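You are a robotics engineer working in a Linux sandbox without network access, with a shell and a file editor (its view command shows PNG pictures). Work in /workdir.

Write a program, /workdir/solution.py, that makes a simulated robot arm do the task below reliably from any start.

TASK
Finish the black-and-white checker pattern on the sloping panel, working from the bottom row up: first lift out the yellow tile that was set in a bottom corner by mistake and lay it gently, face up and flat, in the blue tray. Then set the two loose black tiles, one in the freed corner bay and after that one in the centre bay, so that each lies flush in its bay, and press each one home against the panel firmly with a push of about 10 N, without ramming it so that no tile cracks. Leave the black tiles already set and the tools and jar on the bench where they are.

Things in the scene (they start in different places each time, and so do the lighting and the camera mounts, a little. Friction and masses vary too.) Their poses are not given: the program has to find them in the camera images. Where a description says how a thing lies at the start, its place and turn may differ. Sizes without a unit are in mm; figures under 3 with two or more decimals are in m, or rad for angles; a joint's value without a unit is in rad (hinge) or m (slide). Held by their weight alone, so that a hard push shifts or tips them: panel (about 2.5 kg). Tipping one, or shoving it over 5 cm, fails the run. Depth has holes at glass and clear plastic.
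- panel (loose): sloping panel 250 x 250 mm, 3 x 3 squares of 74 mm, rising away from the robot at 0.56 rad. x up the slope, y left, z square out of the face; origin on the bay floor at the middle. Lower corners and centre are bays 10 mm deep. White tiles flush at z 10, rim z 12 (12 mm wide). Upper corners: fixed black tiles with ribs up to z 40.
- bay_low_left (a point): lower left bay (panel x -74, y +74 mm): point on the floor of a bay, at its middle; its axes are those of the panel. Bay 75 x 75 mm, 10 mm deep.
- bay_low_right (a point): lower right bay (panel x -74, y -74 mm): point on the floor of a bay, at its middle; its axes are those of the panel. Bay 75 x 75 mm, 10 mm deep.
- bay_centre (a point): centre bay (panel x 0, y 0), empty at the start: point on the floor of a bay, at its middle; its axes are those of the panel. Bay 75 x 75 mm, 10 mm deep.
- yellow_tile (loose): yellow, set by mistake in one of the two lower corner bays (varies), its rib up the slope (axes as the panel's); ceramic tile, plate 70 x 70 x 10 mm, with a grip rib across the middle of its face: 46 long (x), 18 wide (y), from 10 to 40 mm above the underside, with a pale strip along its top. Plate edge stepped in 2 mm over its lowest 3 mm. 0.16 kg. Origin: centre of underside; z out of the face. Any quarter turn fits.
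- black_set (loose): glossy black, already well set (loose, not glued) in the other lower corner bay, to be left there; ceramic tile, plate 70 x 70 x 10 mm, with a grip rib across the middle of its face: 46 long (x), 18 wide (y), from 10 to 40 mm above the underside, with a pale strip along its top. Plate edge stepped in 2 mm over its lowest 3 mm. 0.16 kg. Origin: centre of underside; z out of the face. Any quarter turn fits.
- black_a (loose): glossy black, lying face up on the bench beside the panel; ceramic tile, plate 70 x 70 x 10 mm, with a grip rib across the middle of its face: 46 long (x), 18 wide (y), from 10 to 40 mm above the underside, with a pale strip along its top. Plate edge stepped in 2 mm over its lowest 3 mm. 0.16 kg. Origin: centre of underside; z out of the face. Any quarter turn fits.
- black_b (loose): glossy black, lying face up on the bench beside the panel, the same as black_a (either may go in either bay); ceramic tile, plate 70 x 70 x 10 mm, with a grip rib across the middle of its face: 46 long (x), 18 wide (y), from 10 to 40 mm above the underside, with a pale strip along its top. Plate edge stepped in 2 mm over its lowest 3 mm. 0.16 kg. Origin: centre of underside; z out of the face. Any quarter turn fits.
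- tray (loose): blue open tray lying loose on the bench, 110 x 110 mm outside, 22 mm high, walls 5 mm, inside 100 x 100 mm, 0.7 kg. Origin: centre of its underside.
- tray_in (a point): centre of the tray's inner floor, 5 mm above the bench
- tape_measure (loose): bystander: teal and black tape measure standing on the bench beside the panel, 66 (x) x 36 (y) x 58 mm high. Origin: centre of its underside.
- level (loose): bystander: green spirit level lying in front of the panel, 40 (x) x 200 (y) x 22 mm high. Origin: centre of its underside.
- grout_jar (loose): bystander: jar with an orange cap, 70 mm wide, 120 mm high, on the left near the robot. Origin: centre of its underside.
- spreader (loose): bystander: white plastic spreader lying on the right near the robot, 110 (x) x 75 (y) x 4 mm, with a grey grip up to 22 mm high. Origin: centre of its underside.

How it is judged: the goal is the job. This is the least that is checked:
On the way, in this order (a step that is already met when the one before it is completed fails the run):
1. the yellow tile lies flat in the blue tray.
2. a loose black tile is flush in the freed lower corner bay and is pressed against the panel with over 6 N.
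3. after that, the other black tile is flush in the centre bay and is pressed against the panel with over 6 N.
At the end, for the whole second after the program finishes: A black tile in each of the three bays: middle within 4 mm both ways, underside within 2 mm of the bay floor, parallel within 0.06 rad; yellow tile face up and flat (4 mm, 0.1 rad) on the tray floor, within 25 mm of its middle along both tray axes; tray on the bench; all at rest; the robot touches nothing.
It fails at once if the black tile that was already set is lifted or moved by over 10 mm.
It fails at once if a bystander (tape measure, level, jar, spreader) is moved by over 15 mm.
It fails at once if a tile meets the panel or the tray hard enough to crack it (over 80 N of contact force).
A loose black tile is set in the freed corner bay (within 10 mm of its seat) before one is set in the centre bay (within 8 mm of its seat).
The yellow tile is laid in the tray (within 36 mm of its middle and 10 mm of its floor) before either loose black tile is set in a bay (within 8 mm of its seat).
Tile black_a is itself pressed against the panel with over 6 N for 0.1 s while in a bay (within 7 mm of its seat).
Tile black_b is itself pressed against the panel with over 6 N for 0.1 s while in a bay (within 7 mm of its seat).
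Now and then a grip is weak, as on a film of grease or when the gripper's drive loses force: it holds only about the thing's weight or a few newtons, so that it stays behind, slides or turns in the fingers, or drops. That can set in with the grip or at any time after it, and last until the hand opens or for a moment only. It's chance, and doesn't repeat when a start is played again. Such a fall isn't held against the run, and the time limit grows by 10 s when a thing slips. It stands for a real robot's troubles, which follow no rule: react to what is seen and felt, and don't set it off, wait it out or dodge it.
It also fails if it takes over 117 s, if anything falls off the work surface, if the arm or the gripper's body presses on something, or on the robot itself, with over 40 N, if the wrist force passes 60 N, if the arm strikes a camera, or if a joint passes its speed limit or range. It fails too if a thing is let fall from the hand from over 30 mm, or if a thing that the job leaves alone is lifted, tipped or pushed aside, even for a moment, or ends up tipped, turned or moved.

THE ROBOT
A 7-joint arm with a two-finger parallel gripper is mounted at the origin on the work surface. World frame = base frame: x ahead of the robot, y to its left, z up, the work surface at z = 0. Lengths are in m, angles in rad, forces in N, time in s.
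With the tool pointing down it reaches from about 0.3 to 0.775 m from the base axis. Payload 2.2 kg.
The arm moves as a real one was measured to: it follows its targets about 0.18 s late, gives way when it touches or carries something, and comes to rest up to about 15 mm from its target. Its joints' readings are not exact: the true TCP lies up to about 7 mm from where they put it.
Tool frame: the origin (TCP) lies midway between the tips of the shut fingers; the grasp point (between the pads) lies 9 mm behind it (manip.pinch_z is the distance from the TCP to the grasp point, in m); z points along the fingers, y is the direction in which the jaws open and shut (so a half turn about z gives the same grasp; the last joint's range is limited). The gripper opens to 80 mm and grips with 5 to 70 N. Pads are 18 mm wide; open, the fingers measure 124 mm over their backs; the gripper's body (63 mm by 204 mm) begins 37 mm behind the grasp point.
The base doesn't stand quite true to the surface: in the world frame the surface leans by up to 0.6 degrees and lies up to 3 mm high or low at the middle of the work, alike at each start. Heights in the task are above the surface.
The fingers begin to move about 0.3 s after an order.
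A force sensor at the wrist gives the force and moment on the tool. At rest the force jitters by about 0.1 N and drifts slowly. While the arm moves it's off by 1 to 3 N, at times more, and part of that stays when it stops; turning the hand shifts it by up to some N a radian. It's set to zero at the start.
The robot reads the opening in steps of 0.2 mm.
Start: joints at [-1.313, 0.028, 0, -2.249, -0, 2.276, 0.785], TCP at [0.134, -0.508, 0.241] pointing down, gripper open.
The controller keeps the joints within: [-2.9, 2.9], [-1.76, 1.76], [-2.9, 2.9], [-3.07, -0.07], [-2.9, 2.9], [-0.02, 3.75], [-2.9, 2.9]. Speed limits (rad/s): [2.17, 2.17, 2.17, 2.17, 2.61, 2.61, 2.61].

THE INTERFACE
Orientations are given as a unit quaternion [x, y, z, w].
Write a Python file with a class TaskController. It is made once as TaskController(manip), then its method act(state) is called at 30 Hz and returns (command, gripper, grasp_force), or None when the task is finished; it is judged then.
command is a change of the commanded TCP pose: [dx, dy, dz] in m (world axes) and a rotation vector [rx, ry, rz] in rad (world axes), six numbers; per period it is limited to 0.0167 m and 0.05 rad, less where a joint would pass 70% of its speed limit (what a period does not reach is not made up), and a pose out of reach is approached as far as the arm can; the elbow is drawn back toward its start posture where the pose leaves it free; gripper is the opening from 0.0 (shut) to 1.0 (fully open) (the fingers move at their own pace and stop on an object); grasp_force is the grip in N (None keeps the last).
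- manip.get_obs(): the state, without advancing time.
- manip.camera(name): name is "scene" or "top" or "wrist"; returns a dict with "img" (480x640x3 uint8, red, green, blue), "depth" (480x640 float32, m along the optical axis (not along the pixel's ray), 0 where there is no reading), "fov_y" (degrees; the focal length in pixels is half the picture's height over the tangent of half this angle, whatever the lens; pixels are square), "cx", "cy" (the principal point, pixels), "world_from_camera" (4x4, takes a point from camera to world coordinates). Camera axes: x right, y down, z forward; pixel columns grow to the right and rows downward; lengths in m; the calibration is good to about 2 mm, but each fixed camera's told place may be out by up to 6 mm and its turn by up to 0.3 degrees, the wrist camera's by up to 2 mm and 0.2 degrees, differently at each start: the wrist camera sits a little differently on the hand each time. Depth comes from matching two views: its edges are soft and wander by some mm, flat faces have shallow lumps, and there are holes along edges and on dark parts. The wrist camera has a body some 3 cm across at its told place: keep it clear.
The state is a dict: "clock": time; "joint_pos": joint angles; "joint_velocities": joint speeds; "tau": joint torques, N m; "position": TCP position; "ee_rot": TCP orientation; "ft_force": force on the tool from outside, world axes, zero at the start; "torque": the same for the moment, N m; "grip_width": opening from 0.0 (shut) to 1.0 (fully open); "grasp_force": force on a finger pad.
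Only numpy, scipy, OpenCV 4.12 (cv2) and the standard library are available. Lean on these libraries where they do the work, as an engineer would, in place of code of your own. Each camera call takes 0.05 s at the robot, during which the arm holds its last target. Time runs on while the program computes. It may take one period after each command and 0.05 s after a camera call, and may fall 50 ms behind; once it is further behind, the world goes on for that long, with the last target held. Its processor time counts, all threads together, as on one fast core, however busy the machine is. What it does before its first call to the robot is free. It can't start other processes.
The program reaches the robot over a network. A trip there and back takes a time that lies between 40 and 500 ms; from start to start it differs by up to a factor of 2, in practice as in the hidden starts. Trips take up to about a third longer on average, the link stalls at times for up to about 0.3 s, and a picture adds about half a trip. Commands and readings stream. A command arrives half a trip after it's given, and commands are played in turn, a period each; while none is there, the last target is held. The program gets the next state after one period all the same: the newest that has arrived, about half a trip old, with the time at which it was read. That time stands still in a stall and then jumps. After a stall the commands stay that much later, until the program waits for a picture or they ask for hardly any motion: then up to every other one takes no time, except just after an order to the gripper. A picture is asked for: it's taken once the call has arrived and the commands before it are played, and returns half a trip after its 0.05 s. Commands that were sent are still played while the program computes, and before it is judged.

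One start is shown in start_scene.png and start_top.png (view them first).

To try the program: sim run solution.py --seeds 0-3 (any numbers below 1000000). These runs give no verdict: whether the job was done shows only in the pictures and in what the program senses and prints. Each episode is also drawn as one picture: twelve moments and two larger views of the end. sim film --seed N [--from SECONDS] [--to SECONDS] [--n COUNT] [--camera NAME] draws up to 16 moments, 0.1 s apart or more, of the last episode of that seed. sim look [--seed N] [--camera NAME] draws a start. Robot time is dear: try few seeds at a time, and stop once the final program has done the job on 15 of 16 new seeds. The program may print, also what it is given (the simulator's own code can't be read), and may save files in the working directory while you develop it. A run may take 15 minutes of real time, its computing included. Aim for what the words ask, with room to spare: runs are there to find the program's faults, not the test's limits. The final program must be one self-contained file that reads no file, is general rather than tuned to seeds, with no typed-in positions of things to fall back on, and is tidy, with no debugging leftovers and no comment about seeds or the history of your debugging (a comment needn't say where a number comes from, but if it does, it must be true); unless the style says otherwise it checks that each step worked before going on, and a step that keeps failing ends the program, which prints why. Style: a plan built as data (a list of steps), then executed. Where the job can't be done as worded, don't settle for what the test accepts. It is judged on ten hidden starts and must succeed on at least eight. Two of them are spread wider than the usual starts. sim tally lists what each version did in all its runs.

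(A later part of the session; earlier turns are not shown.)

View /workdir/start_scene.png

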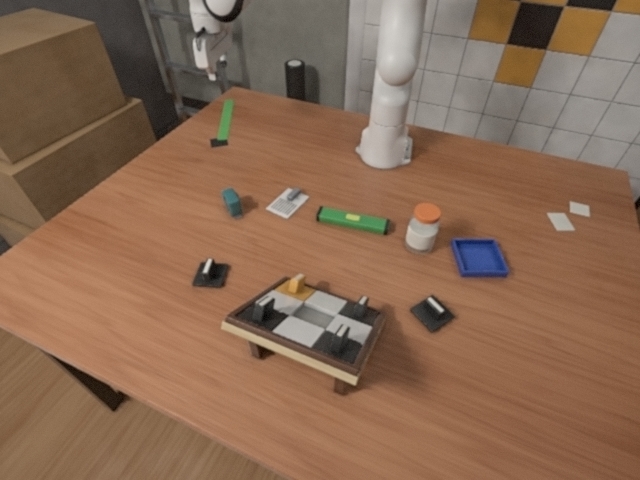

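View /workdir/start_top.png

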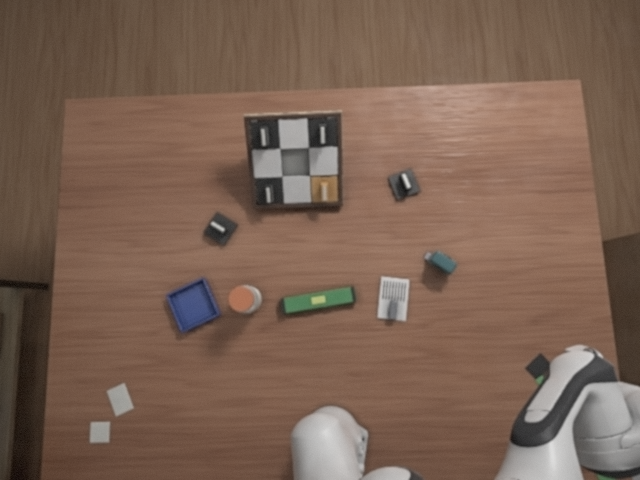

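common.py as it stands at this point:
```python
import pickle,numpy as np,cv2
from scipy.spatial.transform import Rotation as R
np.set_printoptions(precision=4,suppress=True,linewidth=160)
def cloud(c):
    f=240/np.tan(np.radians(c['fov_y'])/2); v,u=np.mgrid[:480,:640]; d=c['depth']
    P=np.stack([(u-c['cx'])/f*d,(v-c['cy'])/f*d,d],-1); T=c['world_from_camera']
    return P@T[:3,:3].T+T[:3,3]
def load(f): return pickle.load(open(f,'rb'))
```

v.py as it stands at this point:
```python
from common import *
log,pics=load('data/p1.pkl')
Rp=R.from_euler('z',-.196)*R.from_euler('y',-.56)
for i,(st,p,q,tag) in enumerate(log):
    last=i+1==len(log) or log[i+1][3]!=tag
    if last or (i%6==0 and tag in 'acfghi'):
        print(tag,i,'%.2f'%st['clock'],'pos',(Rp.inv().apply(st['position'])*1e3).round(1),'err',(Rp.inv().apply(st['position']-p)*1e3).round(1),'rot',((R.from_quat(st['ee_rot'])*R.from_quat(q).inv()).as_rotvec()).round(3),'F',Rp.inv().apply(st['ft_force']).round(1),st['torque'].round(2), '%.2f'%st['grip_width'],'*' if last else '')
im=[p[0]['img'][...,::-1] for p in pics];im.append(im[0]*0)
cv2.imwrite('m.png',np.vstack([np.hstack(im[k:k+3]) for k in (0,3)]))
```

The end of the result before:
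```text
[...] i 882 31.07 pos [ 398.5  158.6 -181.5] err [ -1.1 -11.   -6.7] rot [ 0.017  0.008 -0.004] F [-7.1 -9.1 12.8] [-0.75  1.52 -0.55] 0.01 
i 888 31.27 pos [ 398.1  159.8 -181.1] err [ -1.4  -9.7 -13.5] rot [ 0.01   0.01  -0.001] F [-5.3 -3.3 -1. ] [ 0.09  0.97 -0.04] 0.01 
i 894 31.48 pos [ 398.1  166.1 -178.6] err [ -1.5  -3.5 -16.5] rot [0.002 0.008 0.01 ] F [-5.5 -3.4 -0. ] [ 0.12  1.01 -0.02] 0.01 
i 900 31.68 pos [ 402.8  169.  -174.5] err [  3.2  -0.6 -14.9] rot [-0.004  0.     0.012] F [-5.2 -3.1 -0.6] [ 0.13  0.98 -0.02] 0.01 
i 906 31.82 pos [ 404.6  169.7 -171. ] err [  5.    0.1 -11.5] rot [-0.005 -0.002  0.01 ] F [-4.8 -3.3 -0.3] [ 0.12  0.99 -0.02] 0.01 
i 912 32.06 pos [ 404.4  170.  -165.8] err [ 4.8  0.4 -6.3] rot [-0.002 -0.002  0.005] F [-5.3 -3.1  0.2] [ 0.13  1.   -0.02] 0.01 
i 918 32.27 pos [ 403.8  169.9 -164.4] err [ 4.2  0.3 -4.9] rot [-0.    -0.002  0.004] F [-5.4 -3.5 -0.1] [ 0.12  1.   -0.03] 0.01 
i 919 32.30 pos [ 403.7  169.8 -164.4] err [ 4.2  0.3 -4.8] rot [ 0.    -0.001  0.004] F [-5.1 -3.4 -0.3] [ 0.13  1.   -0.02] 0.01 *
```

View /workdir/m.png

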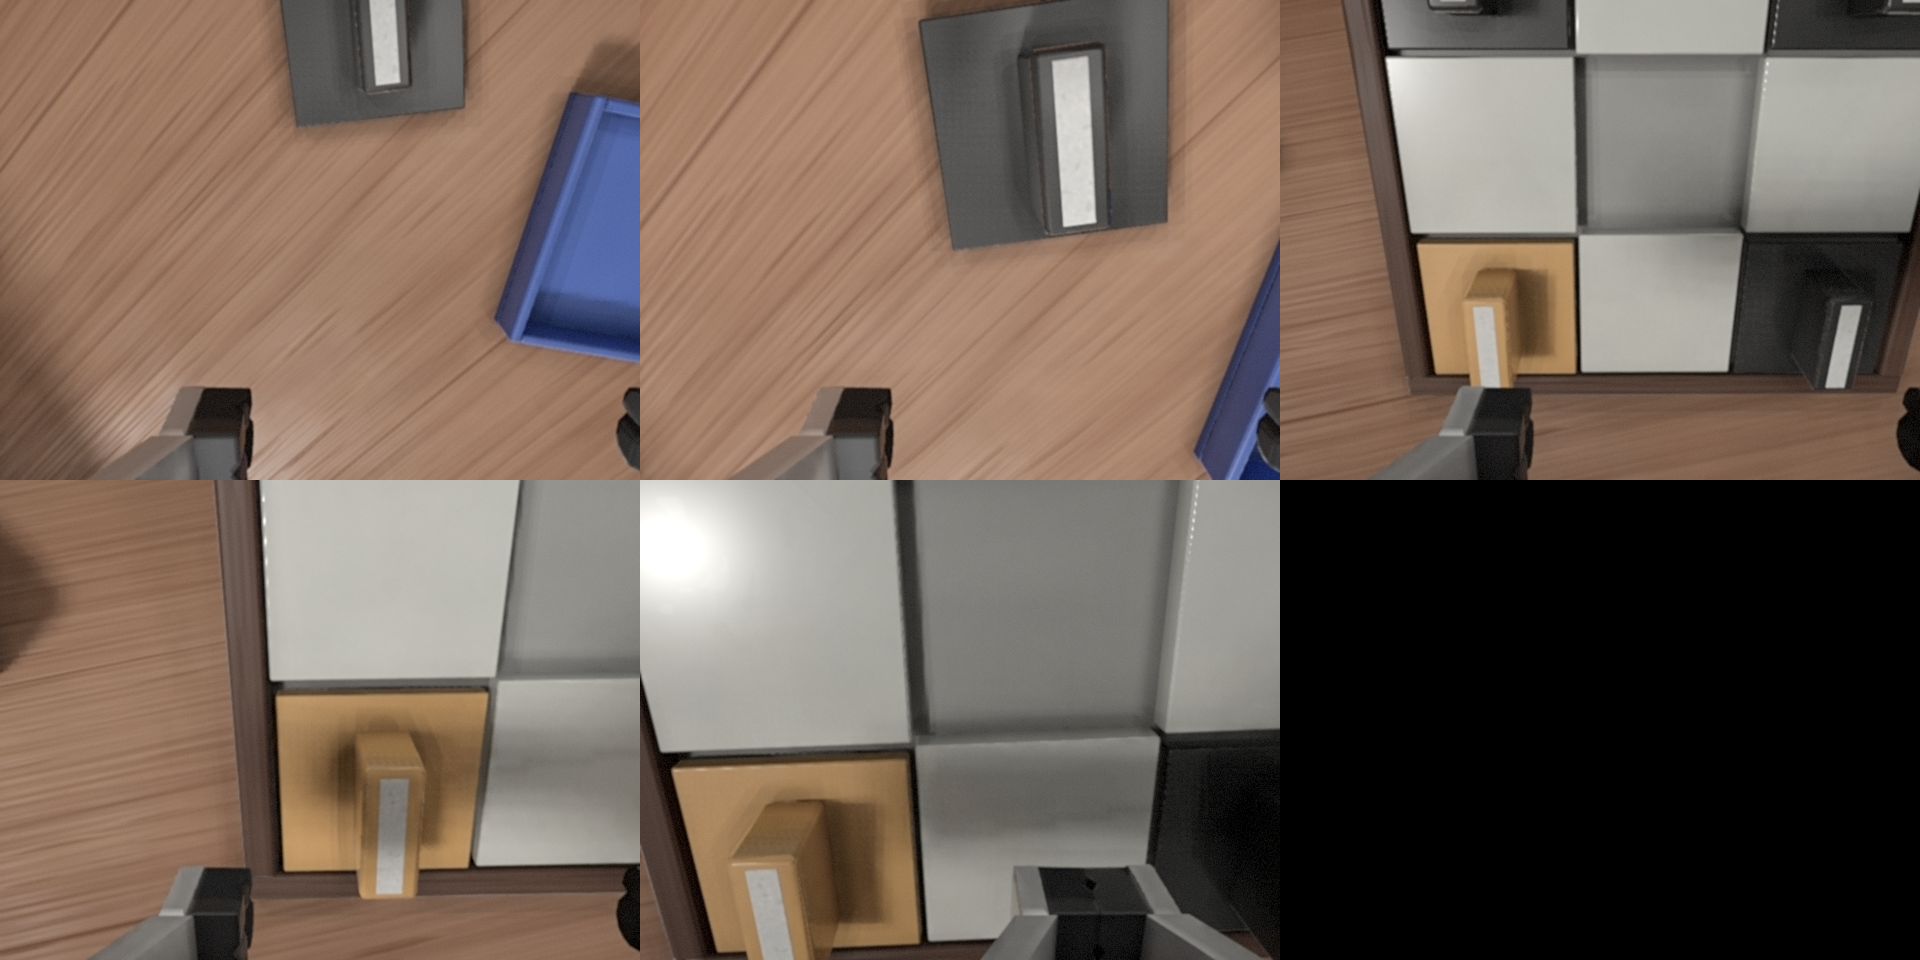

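```bash
cd /workdir; cat >> common.py <<'E'
DH=[(0,.333,0),(0,0,-1),(0,.316,1),(.0825,0,1),(-.0825,.384,-1),(0,0,1),(.088,0,1)]
TOOL=np.eye(4);TOOL[:3,:3]=R.from_euler('z',-np.pi/4).as_matrix();TOOL[2,3]=.2192
def fk(q):
    T=np.eye(4);F=[]
    for (a,d,al),t in zip(DH,q):
        ca,sa=np.cos(al*np.pi/2),np.sin(al*np.pi/2);c,s=np.cos(t),np.sin(t)
        T=T@np.array([[c,-s,0,a],[s*ca,c*ca,-sa,-sa*d],[s*sa,c*sa,ca,ca*d],[0,0,0,1]]);F.append(T)
    T=T@TOOL;F=np.array(F)
    J=np.vstack([np.cross(F[:,:3,2],T[:3,3]-F[:,:3,3]).T,F[:,:3,2].T])
    return T,J
Q0=np.array([-1.313,0.028,0,-2.249,0,2.276,.785])
def plot(series,fn,W=1800,H=190):
    rows=[]
    for name,cur in series:
        im=np.full((H,W,3),255,np.uint8)
        t0=min(c[0].min() for c in cur);t1=max(c[0].max() for c in cur);lo=min(c[1].min() for c in cur);hi=max(c[1].max() for c in cur)+1e-9
        X=lambda t:(t-t0)/(t1-t0)*(W-1);Y=lambda y:H-6-(y-lo)/(hi-lo)*(H-12)
        for k in range(int(t0)+1,int(t1)+1): cv2.line(im,(int(X(k)),0),(int(X(k)),H),(230,230,230));cv2.putText(im,str(k),(int(X(k)),H-3),0,.35,(0,0,0))
        if lo<0<hi: cv2.line(im,(0,int(Y(0))),(W,int(Y(0))),(150,150,150))
        for (t,y),col in zip(cur,[(0,0,220),(0,160,0),(220,0,0),(0,0,0)]): cv2.polylines(im,[np.c_[X(t),Y(y)].astype(np.int32)],False,col,1,cv2.LINE_AA)
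        cv2.putText(im,f'{name} [{lo:.4g},{hi:.4g}]',(5,15),0,.5,(0,0,0));im[-1]=0;rows.append(im)
    cv2.imwrite(fn,np.vstack(rows))
E
cat > v.py <<'E'
from common import *
log,pics=load('data/p1.pkl')
q=Q0.copy();QC=[]
for st,p,r,tag in log:
    for k in range(3):
        T,J=fk(q);e=np.r_[p-T[:3,3],(R.from_quat(r)*R.from_matrix(T[:3,:3]).inv()).as_rotvec()]
        Jp=np.linalg.pinv(J); q=q+Jp@e+(np.eye(7)-Jp@J)@(Q0-q)*(.05 if k==0 else 0)
    QC.append(q)
QC=np.array(QC);Q=np.array([l[0]['joint_pos'] for l in log]);t=np.arange(len(Q))/30
print(max(np.linalg.norm(fk(l[0]['joint_pos'])[0][:3,3]-l[0]['position']) for l in log))
plot([(f'q{j+1}',[(t,QC[:,j]),(t,Q[:,j])]) for j in range(7)],'m.png')
s=slice(290,None)
plot([(f'e{j+1}',[(t[s],(np.roll(QC,11,0)-Q)[s,j]),(t[s],np.clip(np.array([l[0]['joint_velocities'][j] for l in log])[s]*.2,-.02,.02))]) for j in range(7)],'m2.png')
for i in (104,314,389,455,647,750,800,850): print(i,log[i][0]['tau'].round(2),Q[i],QC[i]-Q[i])
E
python v.py
```

View /workdir/m.png

View /workdir/m2.png

```text
7.592304211206897e-16
104 [ -0.06 -38.64   1.06  20.31   1.67   2.     0.07] [-0.7044  0.4386  0.1456 -1.9911 -0.1122  2.4288  1.0915] [-0.0766  0.0215  0.0795  0.0255 -0.0367 -0.0188  0.0263]
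314 [-0.79 -5.6  -4.45 13.03  1.35  3.39  0.45] [-0.7918 -0.2962  1.0506 -2.9258 -0.2223  3.2583  1.501 ] [ 0.0237 -0.0276  0.0859 -0.0281  0.3509  0.0285 -0.2326]
389 [-0.75 13.05 -8.86 12.13  0.37  3.13  0.49] [-1.4969 -0.4219  1.9202 -2.7818 -0.2848  3.36    1.8134] [-0.0221 -0.0194  0.0935  0.0051  0.2853  0.0231 -0.2148]
455 [-0.65 14.44 -8.25  8.09  0.45  3.11 -0.24] [-1.7441 -0.4941  1.9543 -2.819  -0.4468  3.5489  1.8357] [-0.0554  0.0259  0.1042 -0.0223  0.1983  0.0235 -0.1928]
647 [-0.42 14.55 -8.95  8.23  0.46  3.12  0.01] [-1.7501 -0.496   1.9579 -2.819  -0.4566  3.5527  1.8357] [-0.0492  0.0275  0.1002 -0.0223  0.2074  0.0198 -0.1921]
750 [-0.86 19.2  -9.64  8.43  0.63  3.07  0.53] [-1.935  -0.6244  2.1265 -2.7466 -0.4571  3.641   1.8628] [-0.1008 -0.0314  0.1251  0.037   0.1211  0.0285 -0.095 ]
800 [-1.39 18.95 -8.89  8.96  0.88  2.31  0.43] [-1.9975 -0.6619  2.1772 -2.7189 -0.4571  3.6814  1.8739] [-0.0723 -0.0317  0.102   0.0386  0.1135  0.0032 -0.0886]
850 [ 0.41 19.64 -7.69 10.08  1.02  2.16  0.53] [-1.9975 -0.6619  2.1774 -2.7189 -0.4571  3.6814  1.8739] [-0.0568 -0.0287  0.107   0.046   0.1277 -0.0141 -0.085 ]
```

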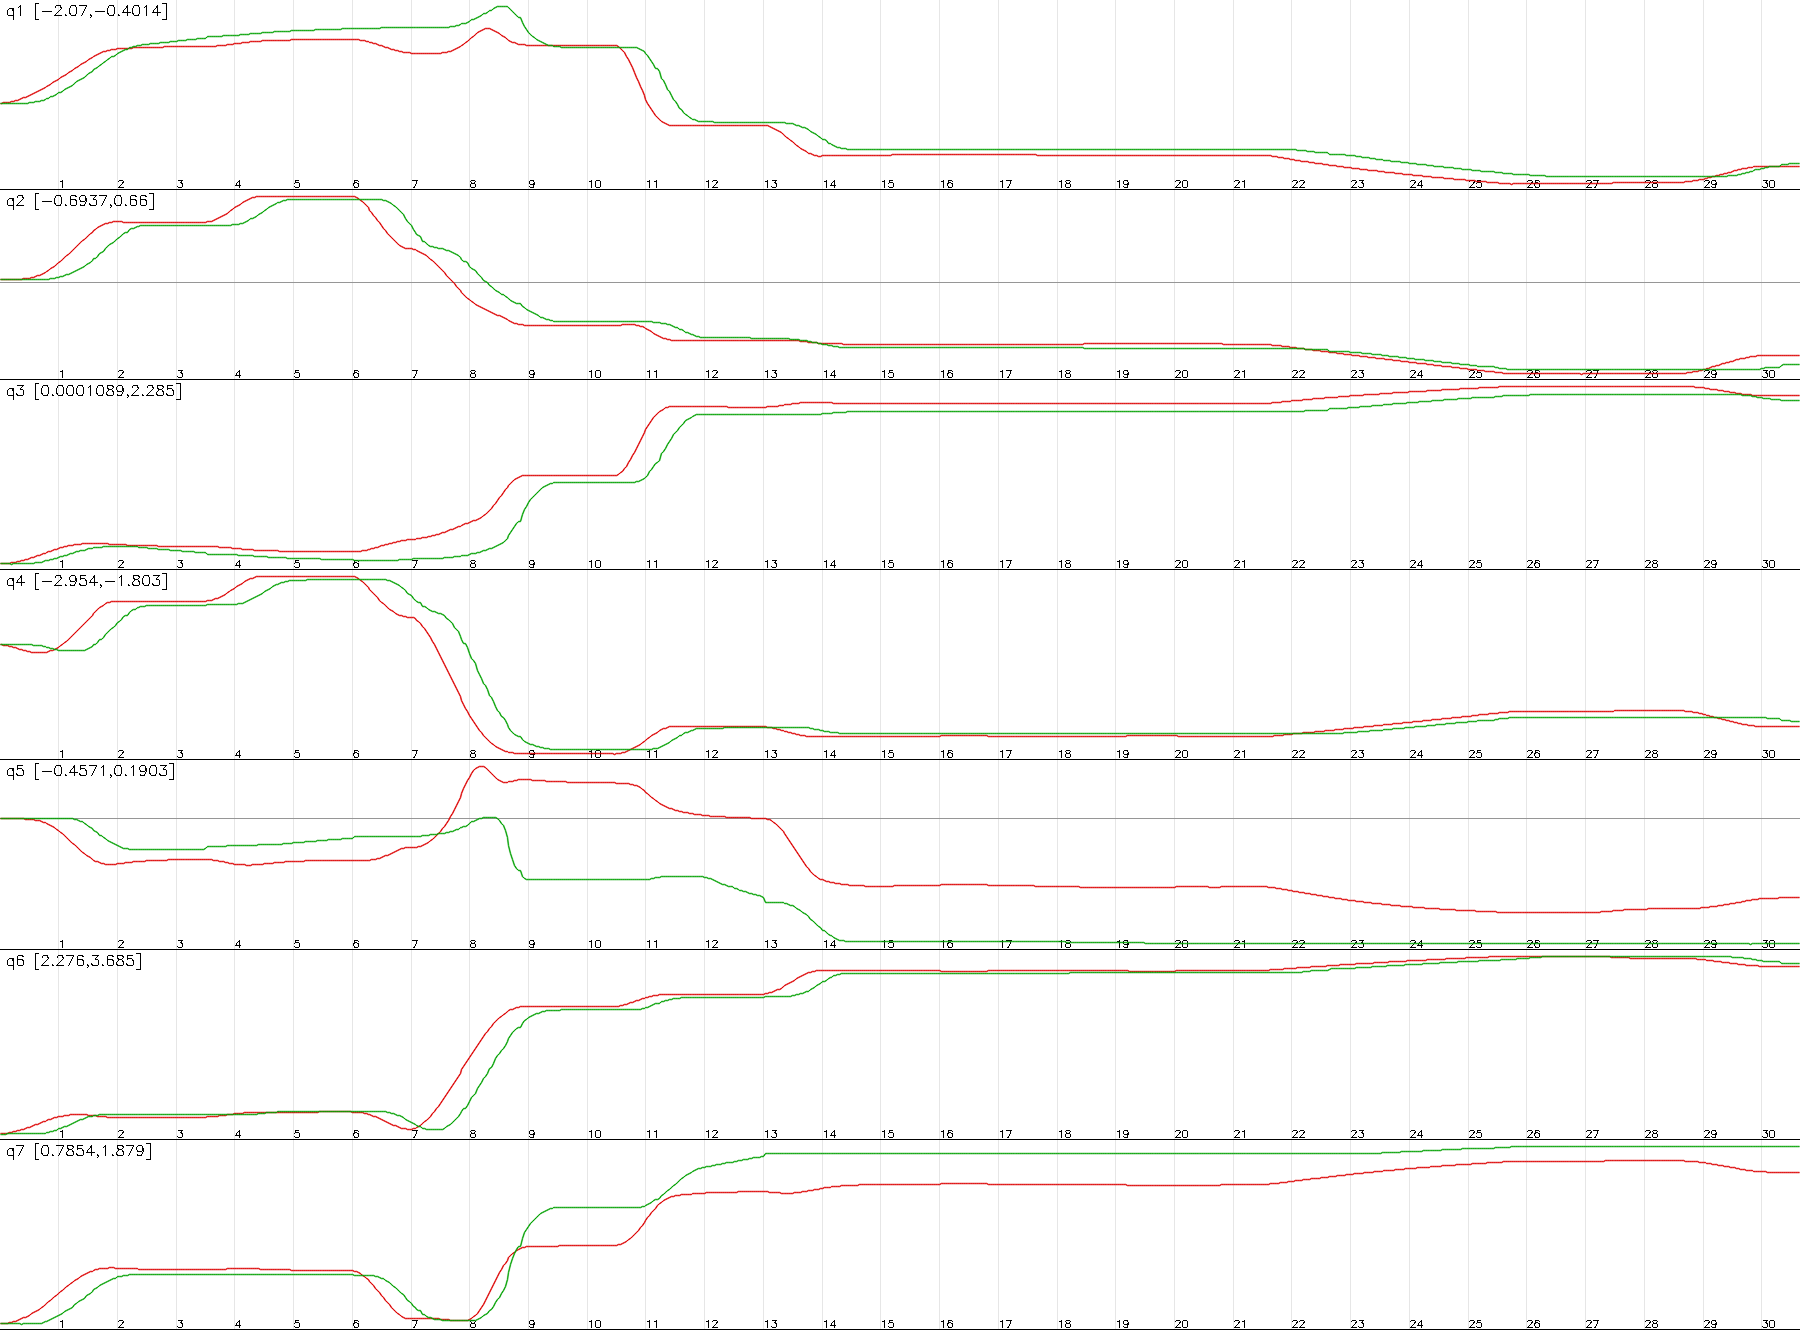

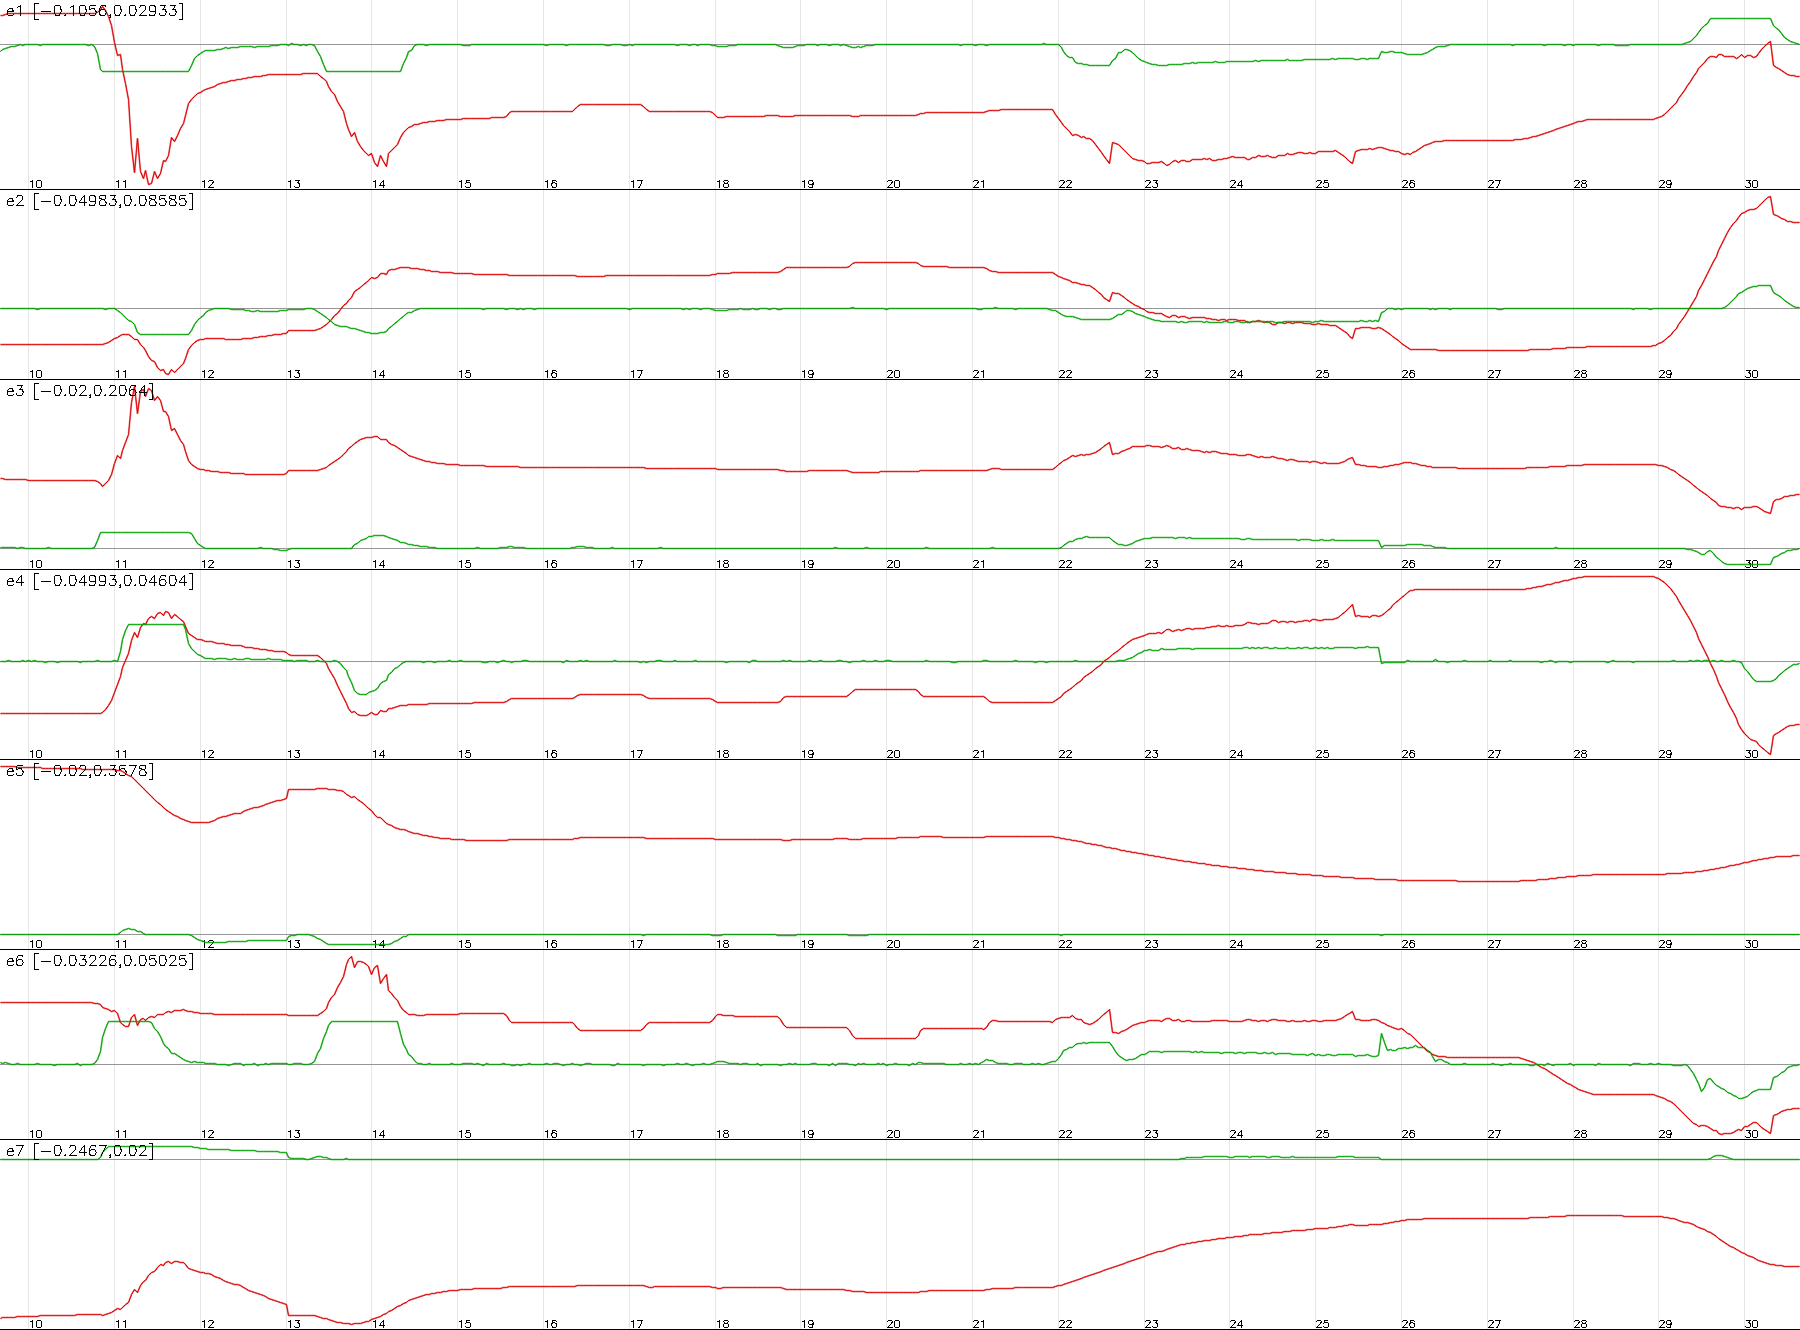

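```bash
cd /workdir; cat > v.py <<'E'
from common import *
log,pics=load('data/p1.pkl')
Q=np.array([l[0]['joint_pos'] for l in log]);t=np.arange(len(Q))/30
RM=[R.from_quat(l[2]).as_matrix() for l in log]
def simq(g,w=np.ones(7),moving=False):
    q=Q0.copy();QC=[];pp=None
    for (st,p,r,tag),rm in zip(log,RM):
        for k in range(2):
            T,J=fk(q);e=np.r_[p-T[:3,3],cv2.Rodrigues(rm@T[:3,:3].T)[0].ravel()]
            Jp=np.linalg.pinv(J); on=k==0 and (not moving or pp is None or np.abs(p-pp).max()>0)
            q=q+Jp@e+(np.eye(7)-Jp@J)@(w*(Q0-q))*(g*on)
        QC.append(q);pp=p
    return np.array(QC)
I=[104,178,314,389,455,647,800,919]
for w in (np.ones(7),np.array([0,1,1,1,1,1,1.]),np.array([0,1,1,1,1,1,0.]),np.array([0,0,1,0,0,0,0.])):
  for g in (0,.003,.01,.03,.1):
    QC=simq(g,w); print(w,g,np.abs(QC-Q)[I].max(1))
E
python v.py
```

```text
[1. 1. 1. 1. 1. 1. 1.] 0 [0.1467 0.1966 0.4924 0.4577 0.4273 0.4371 0.3168 0.3918]
[1. 1. 1. 1. 1. 1. 1.] 0.003 [0.1336 0.1682 0.4236 0.3825 0.325  0.2535 0.1468 0.1745]
[1. 1. 1. 1. 1. 1. 1.] 0.01 [0.1119 0.1327 0.3756 0.3263 0.2463 0.21   0.1192 0.1606]
[1. 1. 1. 1. 1. 1. 1.] 0.03 [0.086  0.1073 0.3563 0.2918 0.2036 0.2078 0.1139 0.1669]
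[1. 1. 1. 1. 1. 1. 1.] 0.1 [0.0774 0.1021 0.3493 0.2835 0.1973 0.2071 0.1135 0.1695]
[0. 1. 1. 1. 1. 1. 1.] 0 [0.1467 0.1966 0.4924 0.4577 0.4273 0.4371 0.3168 0.3918]
[0. 1. 1. 1. 1. 1. 1.] 0.003 [0.098  0.1114 0.3181 0.3282 0.3051 0.2732 0.1867 0.2344]
[0. 1. 1. 1. 1. 1. 1.] 0.01 [0.0245 0.0405 0.2204 0.2882 0.2612 0.2477 0.1818 0.2291]
[0. 1. 1. 1. 1. 1. 1.] 0.03 [0.1239 0.1127 0.3066 0.2997 0.2407 0.2461 0.1862 0.2242]
[0. 1. 1. 1. 1. 1. 1.] 0.1 [0.1998 0.124  0.3658 0.2945 0.2357 0.2455 0.1873 0.2221]
[0. 1. 1. 1. 1. 1. 0.] 0 [0.1467 0.1966 0.4924 0.4577 0.4273 0.4371 0.3168 0.3918]
[0. 1. 1. 1. 1. 1. 0.] 0.003 [0.1091 0.1324 0.3067 0.2568 0.2084 0.0967 0.0783 0.0374]
[0. 1. 1. 1. 1. 1. 0.] 0.01 [0.0393 0.0398 0.1096 0.0547 0.0378 0.0494 0.122  0.097 ]
[0. 1. 1. 1. 1. 1. 0.] 0.03 [0.0711 0.0622 0.0447 0.0943 0.0535 0.052  0.1435 0.0909]
[0. 1. 1. 1. 1. 1. 0.] 0.1 [0.1423 0.0731 0.0439 0.1436 0.0542 0.0523 0.1481 0.0804]
[0. 0. 1. 0. 0. 0. 0.] 0 [0.1467 0.1966 0.4924 0.4577 0.4273 0.4371 0.3168 0.3918]
[0. 0. 1. 0. 0. 0. 0.] 0.003 [0.121  0.1583 0.3601 0.289  0.2067 0.0474 0.2438 0.3651]
[0. 0. 1. 0. 0. 0. 0.] 0.01 [0.0692 0.0896 0.1401 0.0527 0.1474 0.5892 0.8507 1.0717]
[0. 0. 1. 0. 0. 0. 0.] 0.03 [0.0361 0.0416 0.1721 0.4383 0.6646 1.1847 1.9977 2.3318]
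[0. 0. 1. 0. 0. 0. 0.] 0.1 [0.1313 0.0721 0.5615 1.065  1.2713 2.4473 2.348  2.3395]
```

```bash
cd /workdir; cat >> common.py <<'E'
def frames(q):
    T=np.eye(4);F=[]
    for (a,d,al),t in zip(DH,q):
        ca,sa=np.cos(al*np.pi/2),np.sin(al*np.pi/2);c,s=np.cos(t),np.sin(t)
        T=T@np.array([[c,-s,0,a],[s*ca,c*ca,-sa,-sa*d],[s*sa,c*sa,ca,ca*d],[0,0,0,1]]);F.append(T)
    return np.array(F)
MASS=[4.970684,.646926,3.228604,3.587895,1.225946,1.666555,.735522+.76]
COM=np.array([[.003875,.002081,-.04762],[-.003141,-.02872,.003495],[.027518,.039252,-.066502],[-.05317,.104419,.027454],[-.011953,.041065,-.038437],[.060149,-.014117,-.010517],[.002,.001,.1]])
def grav(q):
    F=frames(q);g=np.zeros(7)
    for i in range(7):
        c=F[i,:3,:3]@COM[i]+F[i,:3,3]
        g[:i+1]+=np.cross(F[:i+1,:3,2],c-F[:i+1,:3,3])[:,2]*MASS[i]*9.81
    return g
E
cat > v.py <<'E'
from common import *
log,pics=load('data/p1.pkl')
Q=np.array([l[0]['joint_pos'] for l in log]);t=np.arange(len(Q))/30
V=np.array([l[0]['joint_velocities'] for l in log])
TAU=np.array([l[0]['tau']-grav(l[0]['joint_pos']) for l in log])
plot([(f'tau{j+1}',[(t,TAU[:,j]),(t,np.clip(V[:,j]*20,-1,1))]) for j in range(7)],'m.png')
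E
python v.py
```

View /workdir/m.png

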